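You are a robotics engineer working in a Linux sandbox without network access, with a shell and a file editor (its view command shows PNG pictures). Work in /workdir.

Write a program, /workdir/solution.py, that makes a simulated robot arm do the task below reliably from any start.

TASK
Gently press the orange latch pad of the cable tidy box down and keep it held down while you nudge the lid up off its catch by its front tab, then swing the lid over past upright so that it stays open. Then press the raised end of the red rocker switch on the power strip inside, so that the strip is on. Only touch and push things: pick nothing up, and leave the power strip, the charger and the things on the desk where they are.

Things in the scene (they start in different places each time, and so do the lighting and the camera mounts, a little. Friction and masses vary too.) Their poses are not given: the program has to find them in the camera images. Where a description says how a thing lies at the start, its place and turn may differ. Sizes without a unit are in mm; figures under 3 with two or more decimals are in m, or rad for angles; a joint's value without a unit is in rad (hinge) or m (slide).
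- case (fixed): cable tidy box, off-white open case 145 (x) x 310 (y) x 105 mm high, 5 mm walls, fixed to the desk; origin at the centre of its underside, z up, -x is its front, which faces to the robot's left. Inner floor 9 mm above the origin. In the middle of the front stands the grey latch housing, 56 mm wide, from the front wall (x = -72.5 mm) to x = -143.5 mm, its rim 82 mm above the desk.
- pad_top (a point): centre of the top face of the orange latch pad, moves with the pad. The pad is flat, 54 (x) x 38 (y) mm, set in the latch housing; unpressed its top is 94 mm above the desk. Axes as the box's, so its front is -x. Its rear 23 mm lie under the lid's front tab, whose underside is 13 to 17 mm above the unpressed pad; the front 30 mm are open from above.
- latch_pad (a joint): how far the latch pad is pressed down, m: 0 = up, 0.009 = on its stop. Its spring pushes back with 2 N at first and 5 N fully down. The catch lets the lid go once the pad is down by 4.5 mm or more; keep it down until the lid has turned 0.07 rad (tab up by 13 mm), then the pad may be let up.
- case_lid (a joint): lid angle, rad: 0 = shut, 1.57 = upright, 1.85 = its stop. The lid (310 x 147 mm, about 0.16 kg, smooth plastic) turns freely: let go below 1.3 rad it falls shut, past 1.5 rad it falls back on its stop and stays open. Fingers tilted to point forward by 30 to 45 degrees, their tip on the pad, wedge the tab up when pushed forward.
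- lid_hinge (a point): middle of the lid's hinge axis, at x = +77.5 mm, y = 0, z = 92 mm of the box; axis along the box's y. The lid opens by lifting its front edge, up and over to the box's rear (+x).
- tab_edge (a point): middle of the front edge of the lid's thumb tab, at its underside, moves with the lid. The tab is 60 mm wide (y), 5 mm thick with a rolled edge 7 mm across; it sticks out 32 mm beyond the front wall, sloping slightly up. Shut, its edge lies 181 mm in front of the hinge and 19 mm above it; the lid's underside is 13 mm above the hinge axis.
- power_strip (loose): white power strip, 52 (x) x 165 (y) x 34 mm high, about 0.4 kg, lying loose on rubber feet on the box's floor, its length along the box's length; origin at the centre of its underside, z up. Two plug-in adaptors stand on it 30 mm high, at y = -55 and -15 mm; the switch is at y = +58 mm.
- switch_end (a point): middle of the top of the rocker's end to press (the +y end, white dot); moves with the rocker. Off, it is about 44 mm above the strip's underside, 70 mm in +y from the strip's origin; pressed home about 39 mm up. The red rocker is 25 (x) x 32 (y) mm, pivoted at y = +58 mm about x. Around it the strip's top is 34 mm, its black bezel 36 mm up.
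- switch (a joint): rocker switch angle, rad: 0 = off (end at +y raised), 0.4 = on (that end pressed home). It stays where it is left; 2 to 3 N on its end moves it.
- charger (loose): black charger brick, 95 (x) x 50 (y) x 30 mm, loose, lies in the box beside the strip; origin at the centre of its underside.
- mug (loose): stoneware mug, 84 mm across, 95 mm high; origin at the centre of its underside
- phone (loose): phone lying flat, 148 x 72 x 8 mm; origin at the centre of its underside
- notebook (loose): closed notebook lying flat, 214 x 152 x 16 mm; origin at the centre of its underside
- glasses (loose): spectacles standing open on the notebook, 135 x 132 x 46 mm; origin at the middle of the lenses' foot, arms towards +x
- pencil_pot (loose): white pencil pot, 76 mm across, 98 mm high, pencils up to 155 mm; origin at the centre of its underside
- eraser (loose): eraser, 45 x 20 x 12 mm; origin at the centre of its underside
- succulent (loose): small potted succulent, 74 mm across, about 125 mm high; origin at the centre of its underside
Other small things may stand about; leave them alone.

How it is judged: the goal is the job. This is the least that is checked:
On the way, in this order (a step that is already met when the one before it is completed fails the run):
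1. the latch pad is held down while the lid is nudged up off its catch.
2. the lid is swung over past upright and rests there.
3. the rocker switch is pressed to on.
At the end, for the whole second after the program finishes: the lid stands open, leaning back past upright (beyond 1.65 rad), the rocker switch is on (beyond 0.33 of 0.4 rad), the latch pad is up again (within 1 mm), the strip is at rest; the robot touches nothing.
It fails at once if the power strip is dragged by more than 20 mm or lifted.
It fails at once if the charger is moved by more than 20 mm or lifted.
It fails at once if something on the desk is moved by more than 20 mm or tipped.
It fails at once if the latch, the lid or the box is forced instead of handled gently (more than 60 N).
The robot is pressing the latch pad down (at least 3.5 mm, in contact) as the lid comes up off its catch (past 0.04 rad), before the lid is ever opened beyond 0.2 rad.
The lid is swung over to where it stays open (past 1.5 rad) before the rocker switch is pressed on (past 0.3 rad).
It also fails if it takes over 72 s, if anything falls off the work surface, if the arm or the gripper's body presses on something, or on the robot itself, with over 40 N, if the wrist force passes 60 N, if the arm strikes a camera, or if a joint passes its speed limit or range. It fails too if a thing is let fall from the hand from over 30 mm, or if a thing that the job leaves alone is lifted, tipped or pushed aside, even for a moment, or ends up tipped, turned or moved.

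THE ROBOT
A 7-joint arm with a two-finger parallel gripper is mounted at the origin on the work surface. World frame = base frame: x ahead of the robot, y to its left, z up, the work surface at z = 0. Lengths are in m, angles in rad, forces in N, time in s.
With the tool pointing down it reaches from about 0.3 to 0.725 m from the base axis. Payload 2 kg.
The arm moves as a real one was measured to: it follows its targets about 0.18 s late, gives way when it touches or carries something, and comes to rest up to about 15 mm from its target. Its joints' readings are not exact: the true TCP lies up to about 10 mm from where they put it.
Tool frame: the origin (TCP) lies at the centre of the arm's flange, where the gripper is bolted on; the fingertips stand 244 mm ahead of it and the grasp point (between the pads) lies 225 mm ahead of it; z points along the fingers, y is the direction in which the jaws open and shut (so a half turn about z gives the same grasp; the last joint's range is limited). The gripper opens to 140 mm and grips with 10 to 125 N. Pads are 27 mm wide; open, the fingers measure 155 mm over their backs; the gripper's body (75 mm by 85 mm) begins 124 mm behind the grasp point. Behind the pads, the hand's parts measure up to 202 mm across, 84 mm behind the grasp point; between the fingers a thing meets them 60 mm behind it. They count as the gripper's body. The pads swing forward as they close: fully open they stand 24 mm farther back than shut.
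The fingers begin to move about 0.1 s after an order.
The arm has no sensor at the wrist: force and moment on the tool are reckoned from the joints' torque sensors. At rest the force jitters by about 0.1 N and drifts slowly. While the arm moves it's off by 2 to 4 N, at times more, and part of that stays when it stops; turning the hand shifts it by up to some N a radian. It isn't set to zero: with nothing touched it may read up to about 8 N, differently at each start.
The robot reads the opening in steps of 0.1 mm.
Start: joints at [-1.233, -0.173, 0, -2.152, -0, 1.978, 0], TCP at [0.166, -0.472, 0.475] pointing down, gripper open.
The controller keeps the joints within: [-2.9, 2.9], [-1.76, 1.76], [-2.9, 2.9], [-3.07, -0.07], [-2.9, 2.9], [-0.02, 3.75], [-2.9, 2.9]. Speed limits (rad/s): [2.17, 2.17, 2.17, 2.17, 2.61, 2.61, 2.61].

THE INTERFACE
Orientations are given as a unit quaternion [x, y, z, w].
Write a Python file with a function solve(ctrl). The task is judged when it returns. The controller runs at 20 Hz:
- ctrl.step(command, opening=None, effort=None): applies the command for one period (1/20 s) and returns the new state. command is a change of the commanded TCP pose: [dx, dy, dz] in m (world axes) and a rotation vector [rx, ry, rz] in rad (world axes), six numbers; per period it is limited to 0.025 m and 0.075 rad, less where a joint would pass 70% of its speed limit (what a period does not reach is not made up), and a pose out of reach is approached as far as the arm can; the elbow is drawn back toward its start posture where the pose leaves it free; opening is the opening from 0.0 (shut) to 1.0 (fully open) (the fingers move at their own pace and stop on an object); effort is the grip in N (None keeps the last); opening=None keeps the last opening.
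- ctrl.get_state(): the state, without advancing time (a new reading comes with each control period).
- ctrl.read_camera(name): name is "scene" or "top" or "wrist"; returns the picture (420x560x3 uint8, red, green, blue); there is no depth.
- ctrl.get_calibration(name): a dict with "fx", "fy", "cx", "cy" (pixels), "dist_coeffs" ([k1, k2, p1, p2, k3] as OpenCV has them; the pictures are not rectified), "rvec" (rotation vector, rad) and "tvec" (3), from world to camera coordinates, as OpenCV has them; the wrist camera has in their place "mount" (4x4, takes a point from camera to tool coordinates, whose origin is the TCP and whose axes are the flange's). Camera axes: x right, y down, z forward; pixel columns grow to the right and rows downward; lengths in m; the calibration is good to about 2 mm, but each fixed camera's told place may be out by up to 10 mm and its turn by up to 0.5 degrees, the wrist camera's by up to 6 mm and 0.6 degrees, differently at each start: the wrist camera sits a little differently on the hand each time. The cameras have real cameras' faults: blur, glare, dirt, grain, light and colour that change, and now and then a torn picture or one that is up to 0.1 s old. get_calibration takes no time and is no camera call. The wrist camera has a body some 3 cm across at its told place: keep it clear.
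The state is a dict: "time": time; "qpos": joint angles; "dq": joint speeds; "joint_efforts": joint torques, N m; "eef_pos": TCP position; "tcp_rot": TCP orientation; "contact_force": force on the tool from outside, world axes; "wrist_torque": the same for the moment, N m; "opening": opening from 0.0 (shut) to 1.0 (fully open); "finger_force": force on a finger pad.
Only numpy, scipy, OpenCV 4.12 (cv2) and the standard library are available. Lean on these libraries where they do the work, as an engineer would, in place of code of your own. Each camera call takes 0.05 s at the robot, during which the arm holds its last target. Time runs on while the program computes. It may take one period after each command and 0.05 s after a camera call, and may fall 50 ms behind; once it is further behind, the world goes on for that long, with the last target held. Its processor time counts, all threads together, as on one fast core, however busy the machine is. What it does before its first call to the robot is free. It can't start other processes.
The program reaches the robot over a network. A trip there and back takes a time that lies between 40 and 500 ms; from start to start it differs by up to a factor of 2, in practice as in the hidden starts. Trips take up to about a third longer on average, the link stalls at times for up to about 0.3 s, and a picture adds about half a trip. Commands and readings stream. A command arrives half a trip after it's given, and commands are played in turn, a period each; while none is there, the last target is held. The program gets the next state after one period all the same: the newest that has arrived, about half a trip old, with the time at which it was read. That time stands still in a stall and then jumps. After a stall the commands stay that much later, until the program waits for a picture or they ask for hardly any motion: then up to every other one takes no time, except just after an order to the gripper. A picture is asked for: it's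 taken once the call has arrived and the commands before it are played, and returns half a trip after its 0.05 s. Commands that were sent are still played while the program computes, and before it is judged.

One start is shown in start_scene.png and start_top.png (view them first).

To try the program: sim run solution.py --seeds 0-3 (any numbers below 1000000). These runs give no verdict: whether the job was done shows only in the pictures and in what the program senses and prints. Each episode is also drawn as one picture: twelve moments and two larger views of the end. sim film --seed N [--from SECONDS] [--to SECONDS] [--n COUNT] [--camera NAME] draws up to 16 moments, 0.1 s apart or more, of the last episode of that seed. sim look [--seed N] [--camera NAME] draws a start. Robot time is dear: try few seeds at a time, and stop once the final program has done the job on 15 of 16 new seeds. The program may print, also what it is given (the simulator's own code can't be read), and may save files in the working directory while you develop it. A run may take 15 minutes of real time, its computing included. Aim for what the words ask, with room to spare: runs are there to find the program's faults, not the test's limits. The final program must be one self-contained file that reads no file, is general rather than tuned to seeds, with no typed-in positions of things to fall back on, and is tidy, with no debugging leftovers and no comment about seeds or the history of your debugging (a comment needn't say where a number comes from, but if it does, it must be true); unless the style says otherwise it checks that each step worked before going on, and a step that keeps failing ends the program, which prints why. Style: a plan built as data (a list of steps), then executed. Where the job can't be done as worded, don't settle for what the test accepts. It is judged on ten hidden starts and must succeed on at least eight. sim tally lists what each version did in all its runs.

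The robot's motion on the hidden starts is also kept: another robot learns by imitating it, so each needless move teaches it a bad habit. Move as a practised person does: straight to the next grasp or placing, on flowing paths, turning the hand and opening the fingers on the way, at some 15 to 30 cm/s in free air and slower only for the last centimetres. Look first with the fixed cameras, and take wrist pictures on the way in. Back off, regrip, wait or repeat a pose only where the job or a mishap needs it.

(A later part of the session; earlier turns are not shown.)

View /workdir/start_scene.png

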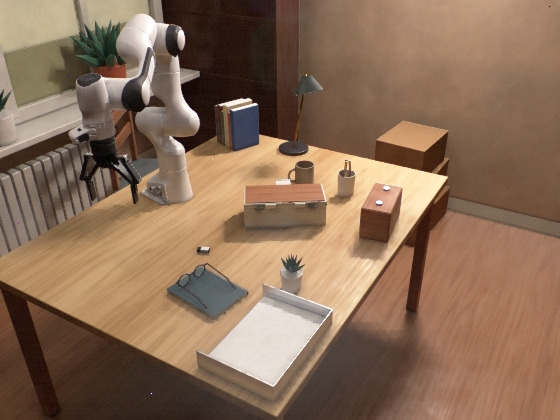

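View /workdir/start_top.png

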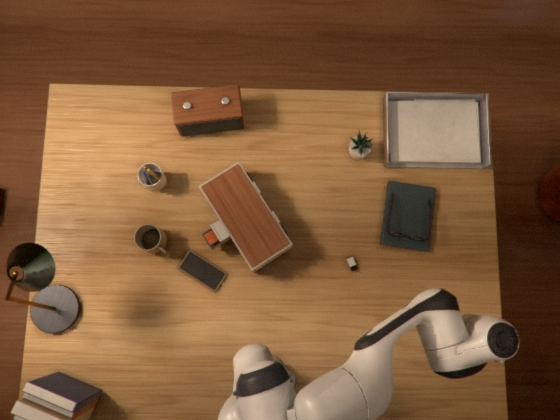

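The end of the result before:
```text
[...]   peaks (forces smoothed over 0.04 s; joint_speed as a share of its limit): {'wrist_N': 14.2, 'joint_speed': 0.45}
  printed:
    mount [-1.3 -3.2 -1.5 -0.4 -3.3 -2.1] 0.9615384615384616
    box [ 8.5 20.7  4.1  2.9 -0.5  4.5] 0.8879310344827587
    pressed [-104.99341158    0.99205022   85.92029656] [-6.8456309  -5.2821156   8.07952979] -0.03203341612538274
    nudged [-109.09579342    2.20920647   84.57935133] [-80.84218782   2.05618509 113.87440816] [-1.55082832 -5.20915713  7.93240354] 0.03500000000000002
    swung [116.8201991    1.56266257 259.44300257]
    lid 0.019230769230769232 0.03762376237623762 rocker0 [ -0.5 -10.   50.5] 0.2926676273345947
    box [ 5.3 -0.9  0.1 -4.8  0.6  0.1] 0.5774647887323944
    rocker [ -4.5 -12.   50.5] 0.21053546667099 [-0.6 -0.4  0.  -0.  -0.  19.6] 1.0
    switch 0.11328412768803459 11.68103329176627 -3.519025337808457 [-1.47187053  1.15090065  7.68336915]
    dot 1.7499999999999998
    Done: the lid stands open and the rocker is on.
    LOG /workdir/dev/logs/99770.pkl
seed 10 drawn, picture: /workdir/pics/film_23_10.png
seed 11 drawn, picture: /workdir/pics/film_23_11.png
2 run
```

```bash
cd /workdir; cat solution.py > dev/run.py; cat >> dev/run.py <<'E'
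def _once(name, fake):
    i=[s.name for s in PLAN].index(name); real=PLAN[i].action; done=[]
    def act(job):
        if done: return real(job)
        done.append(1); print('INJECT',name,job.arm.state['time']); fake(job)
    act.__name__=real.__name__; PLAN[i]=PLAN[i]._replace(action=act)
_once("nudge the lid off its catch", lambda j: None)
_once("look inside", lambda j: setattr(j,'aim',Frame.upright([0,INNER_HALF[1],0])))
_once("press the rocker", lambda j: None)
E
cat dev/wrap.py >> dev/run.py; sim run dev/run.py --seeds 7
```

```text
seed 7: ran (28.89 s, 0.17 s of it while the program computed)
  peaks (forces smoothed over 0.04 s; joint_speed as a share of its limit): {'wrist_N': 26.77, 'joint_speed': 0.46}
  printed:
    top [ 0.562 -0.051  0.   ] -1.0471975511965976 0.8108031749725342
    mount [ 1.3  0.6  1.2  2.9 -0.1  0.9] 0.9743589743589743
    box [-2.3  9.6  4.5  7.9 -6.1 -1.9] 0.9824561403508771
    pressed [-106.58378632    1.46724083   85.63357258] [-4.25654156 -2.14086677  8.04054573] -0.04150414965458545
    INJECT nudge the lid off its catch 7.2917
    Could not swing the lid over: the lid is still caught.
    mount [1.3 0.7 1.3 3.  0.5 1.4] 1.0
    box [ 0.7  0.2 -1.5  9.7 -4.9  0.3] 0.972972972972973
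    pressed [-107.44591966    4.93883798   86.41955935] [-7.03999289 -1.03061653  7.39263041] -0.04226938336647656
    nudged [-110.01446493    6.48492281   84.64915397] [-81.69435196   6.35398305 114.01910556] [-5.39454032 -5.80487761  7.91832653] 0.04025000000000002
    swung [118.79550936  -1.23313963 261.27018185]
    INJECT look inside 16.8667
    box [  6.6 -10.2  -0.    2.6   1.4   0.9] 1.0
    Could not sight the rocker: the rocker is elsewhere in the box.
    box [-1.7 -0.  -0.  -3.2 -0.1 -2. ] 0.74
    rocker [-10.5  -3.   50.5] 0.32777947187423706 [ 0.4 -0.2  0.  -0.   0.  10.2] 1.0
    INJECT press the rocker 22.3917
    dot 0.0
    Could not confirm the rocker: it does not look tipped over.
    dot 0.0
    Could not confirm the rocker: it does not look tipped over.
    box [ 0.   0.   0.  -2.9 -0.  -1.1] 0.74
    rocker [-10.5  -5.   50.5] 0.32477444410324097 [ 0.4  1.5  0.  -0.   0.  10.2] 0.9375
    switch 0.1682251738821996 11.289437446774507 -3.630100164910069 [-2.94456374  1.69270079  7.74407584]
    dot 1.7499999999999998
    Done: the lid stands open and the rocker is on.
    LOG /workdir/dev/logs/61448.pkl
seed 7 drawn, picture: /workdir/pics/film_24_7.png
1 run
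```

```bash
cd /workdir; cp solution.py dev/solution_dev.py; sed -i '/# DEV/d' solution.py; awk 'length>120{print FILENAME": "FNR": "length}' solution.py; cat solution.py
```

```text
solution.py: 601: 121
"""Open the cable tidy box and switch on the power strip inside.

The shut fingers, tilted forward with one above the other, press the latch pad to its stop and slide
under the lid's tab. Rubber on the tab can lock a plain wedge, so the jaws then part a little: the
lower finger keeps the pad down while the upper one nudges the tab up. The upper finger carries the
lid over, and the shut fingers press the rocker.

Points are in the box's frame unless said otherwise. An arm pose is [x, y, z, heading, tilt]: the
place between the fingertips in the world, and the fingers' tilt from straight down towards the heading.
"""
import copy
from collections import deque, namedtuple

import cv2
import numpy as np
from scipy.optimize import brentq, least_squares
from scipy.spatial.transform import Rotation as Rot

cv2.setNumThreads(1)
MM = 1e-3

# The robot
DT = 0.05
ARM_LAG = 0.18
STIFFNESS = 800.0                            # N/m at the fingertips, roughly
FORCE_LIMIT = 30.0
TIP = np.array([0, 0, 244]) * MM             # tool frame
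STROKE = 140 * MM
FINGER_THICKNESS = 7.5 * MM
FINGER_WIDTH = 27 * MM
UPPER, LOWER = 1, -1

# The box and the switch
HINGE = np.array([77.5, 0, 92]) * MM
TAB_ROLL = np.array([-101, 0, 114.5]) * MM   # axis of the tab's rolled edge, lid shut
TAB_ROLL_RADIUS = 3.5 * MM
PAD_UP, PAD_DOWN = 94 * MM, 85 * MM
INNER_HALF = np.array([67.5, 150]) * MM
LID_STOP = 1.85
ROCKER_HEIGHT = 50.5 * MM                    # its top, over the pivot

# How the job is done
TILT = np.radians(45)
LANDING = np.array([-119 * MM, 0, PAD_UP])   # where the lower fingertip meets the pad
UNDER_TAB = -112 * MM                        # how far it slides before the jaws part
PAD_FORCE = 8.0
LID_FREE = 0.11                              # rad; the catch is cleared at 0.07
SWING_RADIUS = 164 * MM                      # of the upper fingertip about the hinge: under the tab
SWING_END = 1.82                             # its angle there once the lid leans back, short of the stop
ROCKER_LEVER = 9.0 * MM                      # from the pivot to the near side of the fingertips
ROCKER_FORCE = 9.0
HOVER = 140 * MM                             # height of the fingertips for looking into the box
TIME_LIMIT = 55.0                            # no new try after this

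# Vision
ROCKER_SCORE = 0.11
CLOSE_UP_CELL = 0.25 * MM
DOT_SHIFT_ON = 1.0 * MM                      # switching on moves the dot by nearly twice this

# How the hand stands to press the rocker; half_length is that of the shut fingertips along the strip.
Stance = namedtuple("Stance", "turn tilt half_length")
IN_THE_CLEAR = Stance(0.0, 0.0, FINGER_WIDTH / 2)
BY_THE_WALL = Stance(-np.pi / 2, -0.1, FINGER_THICKNESS)  # thin side on, leaning away from the end wall


class StepFailed(Exception):
    pass


# ---------------------------------------------------------------- geometry

class Frame:
    """A rigid transform: frame(points) takes points from this frame to its parent."""

    def __init__(self, rot, pos):
        self.rot, self.pos = rot, np.asarray(pos, float)

    @classmethod
    def upright(cls, pos, yaw=0.0):
        return cls(Rot.from_euler("z", yaw), pos)

    def __call__(self, points):
        return self.rot.apply(points) + self.pos

    def __mul__(self, other):
        return Frame(self.rot * other.rot, self(other.pos))

    def inv(self):
        return Frame(self.rot.inv(), -self.rot.inv().apply(self.pos))

    def nudged(self, change):
        """The frame shifted by change[:3] and turned by change[3:], in its own axes."""
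        return self * Frame(Rot.from_rotvec(change[3:]), change[:3])

    @property
    def yaw(self):
        x = self.rot.apply([1, 0, 0])
        return np.arctan2(x[1], x[0])


def hand(heading, tilt):
    """Tool orientation with the jaws' direction (+y: the upper finger) in the plane of the tilt."""
    return Rot.from_euler("ZYZ", [heading, np.pi - tilt, np.pi / 2])


def bezier(*knots, n=60):
    u = np.linspace(0, 1, n)[:, None, None]
    points = np.tile(np.array(knots, float), (n, 1, 1))
    while points.shape[1] > 1:
        points = (1 - u) * points[:, :-1] + u * points[:, 1:]
    return points[:, 0]


def about_hinge(point, angle):
    return HINGE + Rot.from_euler("y", angle).apply(point - HINGE)


# ---------------------------------------------------------------- vision

class Lens:
    def __init__(self, cal):
        self.matrix = np.array([[cal["fx"], 0, cal["cx"]], [0, cal["fy"], cal["cy"]], [0, 0, 1]])
        self.dist = np.asarray(cal["dist_coeffs"], float)

    def project(self, points):
        return cv2.projectPoints(points, np.zeros(3), np.zeros(3), self.matrix, self.dist)[0][:, 0]

    def plan_view(self, image, plane, size, cell):
        """The picture redrawn in cells on the xy plane of `plane`, a frame in camera coordinates."""
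        axes = plane.rot.as_matrix()
        to_cells = np.linalg.inv(np.c_[axes[:, 0] * cell, axes[:, 1] * cell, plane.pos])
        maps = cv2.initUndistortRectifyMap(self.matrix, self.dist, to_cells, np.eye(3), size, cv2.CV_32FC1)
        return cv2.remap(image, *maps, cv2.INTER_LINEAR, borderMode=cv2.BORDER_REPLICATE).astype(np.float32)


def band_pass(image):
    return cv2.GaussianBlur(image, (0, 0), 0.7) - cv2.GaussianBlur(image, (0, 0), 3)


def match_box(image, cal):
    """The box's frame from the top picture, by the lid's pale rim, the tab and the pad; and the match's score."""
    cell, side = 3 * MM, 121
    corner = np.array([0.10, -0.54, 0.108])  # of the searched part of the desk, at the lid's height
    plane = Frame(Rot.from_rotvec(cal["rvec"]), cal["tvec"]) * Frame.upright(corner)
    view = np.log(Lens(cal).plan_view(image, plane, (290, 340), cell) + 12)
    pale = band_pass(view[..., 2] - 0.5 * view[..., 0])
    pale /= np.sqrt(cv2.GaussianBlur(pale * pale, (0, 0), 6) + 0.02 ** 2)

    drawing, mid = np.zeros((3 * side, 3 * side), np.float32), 3 * side // 2
    for x0, x1, half, paleness in [(-74, 73, 155, 1), (-69, 68, 150, -0.1), (-104, -74, 30, 1), (-134, -105, 19, -1)]:
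        drawing[mid - half:mid + half + 1, mid + x0:mid + x1 + 1] = paleness
    pattern = band_pass(cv2.resize(drawing, (side, side), interpolation=cv2.INTER_AREA))
    pattern /= np.linalg.norm(pattern) * np.sqrt(np.count_nonzero(np.abs(pattern) > 0.05))

    matches = []
    for degrees in np.arange(-140, -20, 2.5):  # the front faces the robot's left
        turn = cv2.getRotationMatrix2D((side // 2, side // 2), -degrees, 1)
        scores = cv2.matchTemplate(pale, cv2.warpAffine(pattern, turn, (side, side)), cv2.TM_CCORR)
        _, score, _, place = cv2.minMaxLoc(scores)
        matches.append((score, place, degrees))
    score, place, degrees = max(matches)
    xy = corner[:2] + (np.array(place) + side // 2) * cell
    return Frame.upright([*xy, 0], np.radians(degrees)), score


def match_rocker(image, lens, box_in_camera):
    """The middle of the reddest rocker-sized patch inside the box, and how much redder it is than its border."""
    corner = np.r_[-INNER_HALF, ROCKER_HEIGHT]
    size = tuple(round(n) for n in 2 * INNER_HALF / MM)
    view = lens.plan_view(image, box_in_camera * Frame.upright(corner), size, MM)
    red = (view[..., 0] - view[..., 1]) / (view[..., 0] + view[..., 1] + 20)
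    patch, wider = cv2.blur(red, (25, 31)), cv2.blur(red, (37, 43))
    border = (wider * 37 * 43 - patch * 25 * 31) / (37 * 43 - 25 * 31)
    _, score, _, place = cv2.minMaxLoc(patch - border)
    return corner + np.r_[place, 0] * MM, score


def close_up(image, lens, rocker_in_camera):
    """The rocker and the socket beside it from above, in green light: x from -25, y from -65 mm."""
    plane = rocker_in_camera * Frame.upright([-25 * MM, -65 * MM, -3 * MM])
    return lens.plan_view(image, plane, (200, 370), CLOSE_UP_CELL)[..., 1]


def dot_shift(before, after):
    """How far the rocker's white dot has moved along the strip, against the socket, between two close-ups."""
    def shift(rows, columns, reach=32):
        around = after[rows[0] - reach:rows[1] + reach, columns[0] - reach:columns[1] + reach]
        scores = cv2.matchTemplate(around, before[slice(*rows), slice(*columns)], cv2.TM_CCOEFF_NORMED)
        return cv2.minMaxLoc(scores)[3][1] * CLOSE_UP_CELL

    return shift((278, 324), (72, 128)) - shift((50, 200), (34, 166))


def woodiness(image, lens, points):
    """How much redder than blue the picture is at these points of the camera's frame."""
    pixels = np.clip(lens.project(points).round().astype(int), 0, np.array(image.shape[1::-1]) - 1)
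    red, _, blue = image[pixels[:, 1], pixels[:, 0]].astype(float).T
    return np.median((red - blue) / (red + blue + 20))


class Outline:
    """Straight edges of a thing, each (from, to, number of samples, colour mix), in mm.

    Going along an edge in the picture, its mix of red, green and blue is stronger on the left.
    """

    def __init__(self, *edges):
        self.points = np.vstack([np.linspace(a, b, n) for a, b, n, _ in edges]) * MM
        self.along = np.vstack([np.tile(np.subtract(b, a), (n, 1)) for a, b, n, _ in edges]) * MM / 100
        self.mix = np.vstack([np.tile(mix, (n, 1)) for _, _, n, mix in edges])

    def within(self, region, lens, pose):
        """The part of the outline that shows inside a polygon of the picture."""
        shows = [cv2.pointPolygonTest(region, tuple(pixel), False) > 0 for pixel in lens.project(pose(self.points))]
        if sum(shows) < 20:
            raise StepFailed("the box is out of the wrist camera's view")
        part = copy.copy(self)
        part.points, part.along, part.mix = self.points[shows], self.along[shows], self.mix[shows]
        return part

    def _draw(self, lens, pose):
        pixels = lens.project(pose(self.points))
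        along = lens.project(pose(self.points + self.along)) - pixels
        along /= np.linalg.norm(along, axis=1, keepdims=True)
        return pixels, np.c_[along[:, 1], -along[:, 0]]

    def _contrast(self, image, candidates, normals):
        """The step in colour across the edge, for candidate pixels (sample, candidate, xy)."""
        left, right = (cv2.remap(image, (candidates + side * normals[:, None]).astype(np.float32), None,
                                 cv2.INTER_LINEAR, borderMode=cv2.BORDER_REPLICATE) for side in (1, -1))
        return np.einsum("sck,sk->sc", left - right, self.mix)

    def fit(self, image, lens, in_camera, spread, reach):
        """Find the change (six numbers, each expected within its spread) that lays the outline, placed at
        in_camera(change), on edges up to `reach` pixels away. Also returns the share of samples that agree."""
        image, spread, change = image.astype(np.float32), np.array(spread), np.zeros(6)
        pixels, normals = self._draw(lens, in_camera(change))
        shifts = np.mgrid[-reach:reach + 1:2, -reach:reach + 1:2].reshape(2, -1).T
        votes = np.tanh(self._contrast(cv2.GaussianBlur(image, (0, 0), 2.5), pixels[:, None] + shifts, normals) / 8)
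        pixels = pixels + shifts[votes.sum(0).argmax()]
        image = cv2.GaussianBlur(image, (0, 0), 1)

        def misses(c):
            return ((lens.project(in_camera(c)(self.points)) - found) * normals).sum(1)[seen]

        for radius in (9, 7, 5, 4, 3, 3):
            offsets = np.arange(-radius, radius + 0.1, 0.25)
            contrast = self._contrast(image, pixels[:, None] + offsets[:, None] * normals[:, None], normals)
            best = offsets[contrast.argmax(1)]
            found = pixels + best[:, None] * normals
            seen = (contrast.max(1) > 4) & (np.abs(best) < radius)
            weights = 0.5 / np.hypot(1, 3 * best[seen] / radius)
            change = least_squares(lambda c: np.r_[weights * misses(c), c / spread], change, x_scale=spread,
                                   method="lm", ftol=1e-3).x
            pixels, normals = self._draw(lens, in_camera(change))
        return change, np.count_nonzero(np.abs(misses(change)) < 1.5) / len(self.points)


PALE, BRIGHT, ORANGE, NOT_RED = (0, 0.3, 0.7), (0.33, 0.34, 0.33), (1, 0, -0.6), (-1, 1, 0)

# The shut box seen from the front: the lid's wooden panel, the tab's edge, the pad's sides.
BOX_OUTLINE = Outline(
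    ((72, 140, 117.5), (72, -140, 117.5), 32, PALE),
    ((65, -148.5, 117.5), (-62, -148.5, 117.5), 24, PALE),
    ((-68, -140, 114), (-68, 100, 114), 28, PALE),
    ((0, 151, 117.5), (65, 151, 117.5), 14, PALE),
    ((-103.7, 14, 112.5), (-103.7, -14, 112.5), 16, PALE),
    ((-130, -19.5, 92), (-96, -19.5, 92), 12, ORANGE),
    ((-94, 19.5, 94), (-122, 19.5, 94), 12, ORANGE),
)
# The rim of the open box, inner and outer edges, leaving out the hinges, the latch and the cable notches.
RIM_OUTLINE = Outline(*(
    (a, b, n, mix) if sx * sy > 0 else (b, a, n, mix)
    for sx in (1, -1) for sy in (1, -1)
    for (x0, y0), (x1, y1), n, mix in [((67.5, 145), (67.5, 20), 16, BRIGHT), ((72.5, 100), (72.5, 150), 10, PALE),
                                       ((26, 150), (63, 150), 8, BRIGHT), ((68, 155), (26, 155), 8, PALE)]
    for a, b in [((sx * x0, sy * y0, 105), (sx * x1, sy * y1, 105))]
))
# The shut fingers and their links, in the tool frame.
FINGER_OUTLINE = Outline(
    ((-12.3, 5.5, 244), (-12.3, -5.5, 244), 8, BRIGHT),
    ((-13.5, 8.8, 196), (-13.5, 7.2, 236), 8, BRIGHT),
    ((-13.5, -7.5, 236), (-13.5, -7.5, 196), 8, BRIGHT),
    ((-17, 14.6, 152), (-17, 13.7, 170), 6, BRIGHT),
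    ((-13.5, 44.4, 114.5), (-13.5, 29.8, 161.7), 20, BRIGHT),
    ((-13.5, -30.8, 163), (-13.5, -45, 114.3), 20, BRIGHT),
    ((-13.5, 25.6, 165.5), (-13.5, 22.6, 165), 4, BRIGHT),
    ((-13, -24, 167.8), (-13, -28.5, 168), 4, BRIGHT),
)
# The part of the wrist picture that the shut hand leaves free, in pixels.
PAST_THE_HAND = np.array([(5, 5), (555, 5), (555, 355), (395, 258), (345, 248), (332, 216), (292, 216),
                          (285, 260), (250, 262), (70, 415), (5, 415)], np.float32)
# The rocker's top, about its middle, with the +y end raised.
ROCKER_OUTLINE = Outline(
    ((12.5, 13, 2.6), (12.5, -13, -2.6), 12, NOT_RED),
    ((10, -16, -3.2), (-10, -16, -3.2), 12, NOT_RED),
    ((-12.5, -13, -2.6), (-12.5, 13, 2.6), 12, NOT_RED),
    ((-10, 15.5, 3.2), (10, 15.5, 3.2), 12, NOT_RED),
)


# ---------------------------------------------------------------- motion

class Arm:
    """Leads the fingertips through poses, trimming away what joint friction leaves of the error."""

    def __init__(self, ctrl):
        self.ctrl = ctrl
        self.state = ctrl.get_state()
        self.sent = self.tool
        self.pose = np.r_[self.tip, self.tool.yaw - np.pi / 2, 0]
        self.speed = 0.0
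        self.gap = 0.0                       # between the fingers, as ordered
        self.trim = np.zeros(3)              # integral part of the correction
        self.push = np.zeros(3)              # proportional part
        self.slack = np.zeros(3)             # left over from leaning on something; fades away
        self.expected = deque([self.tip] * 20, maxlen=20)  # where an arm without friction would have been
< truncated lines 319-421 >
...= deque(maxlen=8)
        for pose in self.follow(path, speed, end_speed):
            self.step(pose, trim)
            readings.append(self.state["contact_force"])
        self.no_load = np.median(readings, axis=0)

    def settle(self):
        """Let the hand catch up with its target, so that a picture and the joints' readings agree."""
        for _ in range(20):
            rot, time = self.tool.rot, self.state["time"]
            self.step(self.pose)
            turned = (self.tool.rot * rot.inv()).magnitude()
            if np.linalg.norm(self.velocity) < 0.03 and turned < 0.1 * (self.state["time"] - time):
                break

    def picture(self, camera):
        """A picture, and the tool's frame when it was taken: between the readings before and after it."""
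        before, earlier = self.state["time"], self.tool
        image = self.ctrl.read_camera(camera)
        self.state = self.ctrl.get_state()
        moved = earlier.inv() * self.tool
        waited = self.state["time"] - before
        self.trips.append((waited - DT) / (1.5 if before > 0 else 1.0))
        for _ in range(round(waited / DT)):
            self._expect()
        self.tips.extend([self.tip] * self.tips.maxlen)
        return image, earlier.nudged(0.7 * np.r_[moved.pos, moved.rot.as_rotvec()])


# ---------------------------------------------------------------- the job

class Job:
    """The steps of the job. Each raises StepFailed if it did not work."""

    def __init__(self, ctrl):
        self.ctrl, self.arm = ctrl, Arm(ctrl)
        cal = ctrl.get_calibration("wrist")
        self.lens = Lens(cal)
        self.told_mount = self.mount = Frame(Rot.from_matrix(cal["mount"][:3, :3]), cal["mount"][:3, 3])
        self.box = None                      # in the world
        self.rocker = None                   # in the box; +y is the end to press
        self.aim = None                      # in the box: where to look for the rocker
        self.stance = None
        self.rocker_off = None               # its close-up before it was pressed

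    def pose(self, point, tilt=0.0, finger=0, gap=0.0):
        """The arm pose that puts the outer edge of a finger's tip, or else the tips' middle, at a point."""
        offset = finger * (FINGER_THICKNESS + gap / 2) * np.array([np.cos(tilt), 0, np.sin(tilt)])
        return np.r_[self.box(point - offset), self.box.yaw, tilt]

    def fingertip(self, finger=0):
        """Where the outer edge of a finger's tip is, or else the tips' middle."""
        offset = finger * (FINGER_THICKNESS + self.arm.state["opening"] * STROKE / 2)
        return self.box.inv()(self.arm.tool(TIP + [0, offset, 0]))

    def lid_angle(self):
        """How far the lid must have turned for its tab to lie on the upper finger's back; below 0: clear of it."""
        normal, tip = (self.box.inv() * self.arm.tool).rot.apply([0, 1, 0]), self.fingertip(UPPER)
        return brentq(lambda angle: normal @ (about_hinge(TAB_ROLL, angle) - tip) - TAB_ROLL_RADIUS, -1, 0.9)

    def refit_box(self, outline, image, tool, anchor, spread, reach):
        """The box's frame fitted to a wrist picture, true at `anchor`; and the share of the outline that agrees."""
        to_camera, anchor = (tool * self.mount).inv(), Frame.upright(anchor)
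        guess = self.box * anchor
        outline = outline.within(PAST_THE_HAND, self.lens, to_camera * self.box)
        change, share = outline.fit(image, self.lens, lambda c: to_camera * guess.nudged(c) * anchor.inv(),
                                    spread, reach)
        found = guess.nudged(change)
        return Frame.upright(found.pos, found.yaw) * anchor.inv(), share

    def find_box(self):
        self.box, score = match_box(self.arm.picture("top")[0], self.ctrl.get_calibration("top"))
        if score < 0.45:
            raise StepFailed("the box is not to be seen from above")

    def before_latch(self, distance=0.058):
        return self.pose(LANDING + [-distance, 0, distance], TILT, LOWER)

    def reach_latch(self):
        """Sweep round in an arc wide enough for the elbow to stay up."""
        start, end = self.arm.pose, self.before_latch()
        outward = start + [0.42, 0, 0, 0.45 * (end - start)[3], 0]
        over = end + [0.15, -0.15, 0.10, 0, -0.3 * TILT]
        self.arm.move(bezier(start, outward, over, end), 0.3)
        self.arm.settle()

    def sight_latch(self):
        """Place the camera by the fingers in its picture, then the box by the camera."""
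        image, tool = self.arm.picture("wrist")
        change, share = FINGER_OUTLINE.fit(image, self.lens, lambda c: self.told_mount.nudged(c).inv(),
                                           [4 * MM] * 3 + [0.005] * 3, reach=16)
        if share < 0.4:
            raise StepFailed("the fingers are not clear in the wrist picture")
        self.mount = self.told_mount.nudged(change)
        box, share = self.refit_box(BOX_OUTLINE, image, tool, LANDING, [0.03, 0.03, 0.01, 0.008, 0.008, 0.06], 44)
        if share < 0.5:
            raise StepFailed("the box is not clear in the wrist picture")
        self.box = box

    def press_pad(self):
        """Come in along the fingers, press the pad to its stop and slide under the tab."""
        arm, ahead = self.arm, self.box.rot.apply([1, 0, 0])
        way_in = bezier(arm.pose, self.before_latch(0.035), self.before_latch(0))
        arm.move(way_in, np.linspace(0.10, 0.03, len(way_in)), end_speed=0.03, trim=True)
        for _ in range(100):
            x = self.fingertip(LOWER)[0]
            sliding = x < UNDER_TAB and -arm.load @ ahead < 18
            arm.lean(0.022 * ahead * sliding, PAD_FORCE)
            if not sliding and arm.bottomed(PAD_FORCE):
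                break
        else:
            raise StepFailed("the pad's stop was not felt")
        x, _, z = self.fingertip(LOWER)
        if abs(z - PAD_DOWN) > 9 * MM or x < UNDER_TAB - 6 * MM:
            raise StepFailed("the fingertip is not on the pressed pad under the tab")
        self.box = self.box * Frame.upright([0, 0, z - PAD_DOWN])  # the pad's stop gives the true height

    def nudge_lid(self):
        """Part the jaws, the hand giving way so that the upper finger rises and the lower one stays down."""
        arm, rate = self.arm, 0.035
        give_way = self.box.rot.apply([-np.cos(TILT), 0, np.sin(TILT)]) * rate / 2
        while self.lid_angle() < LID_FREE:
            if arm.gap > 55 * MM:
                raise StepFailed("the tab did not come up")
            arm.gap += rate * DT
            arm.lean(give_way, PAD_FORCE)
        if self.fingertip(LOWER)[2] > PAD_UP - 4.5 * MM:
            raise StepFailed("the pad came up before the lid was free")

    def swing_lid(self):
        """Carry the tab over on the upper fingertip, shutting the jaws on the way."""
        arm = self.arm
        arm.let_go()
        x, _, z = self.fingertip(UPPER) - HINGE
        angles = np.linspace(np.arctan2(z, -x), SWING_END, 80)
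        # At the end the fingers drift outwards, clear of the lid's hook, so that the lid can fall away.
        radii = np.interp(angles, [angles[0], 0.6, 1.4, SWING_END],
                          [np.hypot(x, z), SWING_RADIUS, SWING_RADIUS, SWING_RADIUS + 13 * MM])
        gaps = np.interp(angles, [0.4, 1.1], [arm.gap, 0])
        tilts = np.interp(angles, [0.9, SWING_END], [TILT, TILT - 0.15])  # brings the box's inside into view
        path = np.array([[*self.pose(about_hinge(HINGE - [radius, 0, 0], angle), tilt, UPPER, gap), gap]
                         for angle, radius, tilt, gap in zip(angles, radii, tilts, gaps)])
        path[:, :3] += np.outer(np.interp(angles, [angles[0], 0.6], [1, 0]), arm.pose[:3] - path[0, :3])
        for *pose, gap in arm.follow(path, 0.16, accel=0.3):
            arm.gap = gap
            arm.step(pose, trim=True)
            if arm.load[2] < -12:
                raise StepFailed("the lid is still caught")
        arm.settle()

    def look_inside(self):
        """See that the lid stays open, and where in the box to go next."""
        image, tool = self.arm.picture("wrist")
        box_in_camera = (tool * self.mount).inv() * self.box
        middle, score = match_rocker(image, self.lens, box_in_camera)
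        ys = np.linspace(-0.13, -0.04, 10)
        underside = [about_hinge(HINGE + [-r, y, 0.013], LID_STOP) for r in np.linspace(0.11, 0.135, 5) for y in ys]
        rear_wall = [[INNER_HALF[0], y, z] for z in np.linspace(0.06, 0.09, 5) for y in ys]
        lid, wall = (woodiness(image, self.lens, box_in_camera(points)) for points in (underside, rear_wall))
        if score > ROCKER_SCORE:
            self.aim = Frame.upright(middle)
        elif wall < 0.15 and lid < wall + 0.13:  # both pale, so open: search the end that the hand hides from here
            self.aim = Frame.upright([0, INNER_HALF[1], 0])
        else:
            raise StepFailed("the lid does not stand open")

    def over(self, rocker, height):
        """The arm pose at this height from which the fingertips bear on the rocker's end and miss the walls."""
        room = INNER_HALF - [20 * MM, self.stance.half_length + 4 * MM]
        xy = np.clip(rocker([0, ROCKER_LEVER + self.stance.half_length, 0])[:2], -room, room)
        return self.pose([*xy, height], self.stance.tilt) + [0, 0, 0, self.stance.turn, 0]

    def reach_rocker(self):
        self.stance = BY_THE_WALL if INNER_HALF[1] - self.aim.pos[1] < 65 * MM else IN_THE_CLEAR
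        start, end = self.arm.pose, self.over(self.aim, HOVER)
        self.arm.move(bezier(start, start + (end - start) * [0.8, 0.8, 0, 0.5, 0.8], end), 0.28)
        self.arm.settle()

    def sight_rocker(self):
        """Place the box anew by its rim, then the rocker in the box."""
        image, tool = self.arm.picture("wrist")
        box, share = self.refit_box(RIM_OUTLINE, image, tool, self.aim.pos, [0.01, 0.01, MM / 2, 0.008, 0.008, 0.02], 16)
        if share > 0.4:
            self.box = box
        box_in_camera = (tool * self.mount).inv() * self.box
        middle, score = match_rocker(image, self.lens, box_in_camera)
        if score < ROCKER_SCORE:
            raise StepFailed("no red rocker is to be seen")
        guess = Frame.upright(middle)
        if abs(middle[1] - self.fingertip()[1]) > 60 * MM:
            self.aim = guess
            raise StepFailed("the rocker is elsewhere in the box")
        change, share = ROCKER_OUTLINE.fit(image, self.lens, lambda c: box_in_camera * guess.nudged(c),
                                           [5 * MM, 5 * MM, MM / 4, 0.002, 0.002, 0.05], reach=4)
        if share < 0.6:
            raise StepFailed("the rocker is not clear in the wrist picture")
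        self.aim = self.rocker = guess.nudged(change)
        if self.rocker_off is None:
            self.rocker_off = close_up(image, self.lens, box_in_camera * self.rocker)

    def press_rocker(self):
        """Press until the rocker's end is felt to be home."""
        arm = self.arm
        way_in = bezier(arm.pose, *(self.over(self.rocker, ROCKER_HEIGHT + above) for above in (0.07, 0.055, 0)))
        arm.move(way_in, np.linspace(0.12, 0.03, len(way_in)), end_speed=0.03, trim=True)
        for _ in range(80):
            arm.lean(np.zeros(3), ROCKER_FORCE)
            if arm.bottomed(ROCKER_FORCE):
                break
        else:
            raise StepFailed("the rocker's stop was not felt")
        across, along, height = self.rocker.inv()(self.fingertip())
        lever = along - self.stance.half_length
        if abs(across) > 12 * MM or not 5 * MM < lever < 17 * MM or not -9 * MM < height < 3 * MM:
            raise StepFailed("the fingertips did not stop on the rocker's end")

    def withdraw(self):
        arm = self.arm
        arm.let_go()
        arm.move(bezier(arm.pose, arm.pose + [0, 0, HOVER - self.fingertip()[2], 0, 0]), 0.2)
        arm.settle()
        if self.fingertip()[2] < HOVER - 25 * MM:
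            raise StepFailed("the fingers are still in the box")

    def check_rocker(self):
        image, tool = self.arm.picture("wrist")
        now = close_up(image, self.lens, (tool * self.mount).inv() * self.box * self.rocker)
        if dot_shift(self.rocker_off, now) < DOT_SHIFT_ON:
            raise StepFailed("it does not look tipped over")

    def recover(self, action):
        """Carry out a remedy with the force guard off: the force that stopped the step takes a moment to fade."""
        self.arm.guarded = False
        action(self)
        self.arm.guarded = True

    def back_to_latch(self):
        """Draw the fingers back along their length and return to the place before the latch."""
        arm = self.arm
        arm.let_go()
        arm.gap = 0.0
        back = self.pose(self.fingertip() + [-0.05, 0, 0.05], TILT)
        arm.move(bezier(arm.pose, back, self.before_latch()), 0.15)
        arm.settle()

    def stay(self):
        """The remedy that needs no move."""


# When a step fails, its next remedy is carried out and the plan resumes at the step that the remedy names.
Step = namedtuple("Step", "name action remedies")
Remedy = namedtuple("Remedy", "action resume")


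def again(step, times):
    return [Remedy(Job.stay, step)] * times


FROM_THE_LATCH = [Remedy(Job.back_to_latch, "sight the latch")] * 2

PLAN = [
    Step("find the box", Job.find_box, again("find the box", 3)),
    Step("reach the latch", Job.reach_latch, []),
    Step("sight the latch", Job.sight_latch, again("sight the latch", 3)),
    Step("press the pad", Job.press_pad, FROM_THE_LATCH),
    Step("nudge the lid off its catch", Job.nudge_lid, FROM_THE_LATCH),
    Step("swing the lid over", Job.swing_lid, FROM_THE_LATCH),
    Step("look inside", Job.look_inside, again("look inside", 1) + FROM_THE_LATCH),
    Step("reach over the rocker", Job.reach_rocker, []),
    Step("sight the rocker", Job.sight_rocker, again("reach over the rocker", 4)),
    Step("press the rocker", Job.press_rocker, [Remedy(Job.withdraw, "sight the rocker")] * 2),
    Step("withdraw", Job.withdraw, again("withdraw", 1)),
    Step("confirm the rocker", Job.check_rocker, again("confirm the rocker", 1) + again("sight the rocker", 1)),
]


def solve(ctrl):
    job, names = Job(ctrl), [step.name for step in PLAN]
    untried = {step.name: list(step.remedies) for step in PLAN}
    index = 0
    while index < len(PLAN):
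        step = PLAN[index]
        try:
            step.action(job)
            index += 1
        except StepFailed as failure:
            print(f"Could not {step.name}: {failure}.")
            if not untried[step.name] or job.arm.state["time"] > TIME_LIMIT:
                if step.remedies:
                    job.recover(step.remedies[0].action)
                print("Giving up.")
                return
            remedy = untried[step.name].pop(0)
            job.recover(remedy.action)
            index = names.index(remedy.resume)
    print("Done: the lid stands open and the rocker is on.")
```

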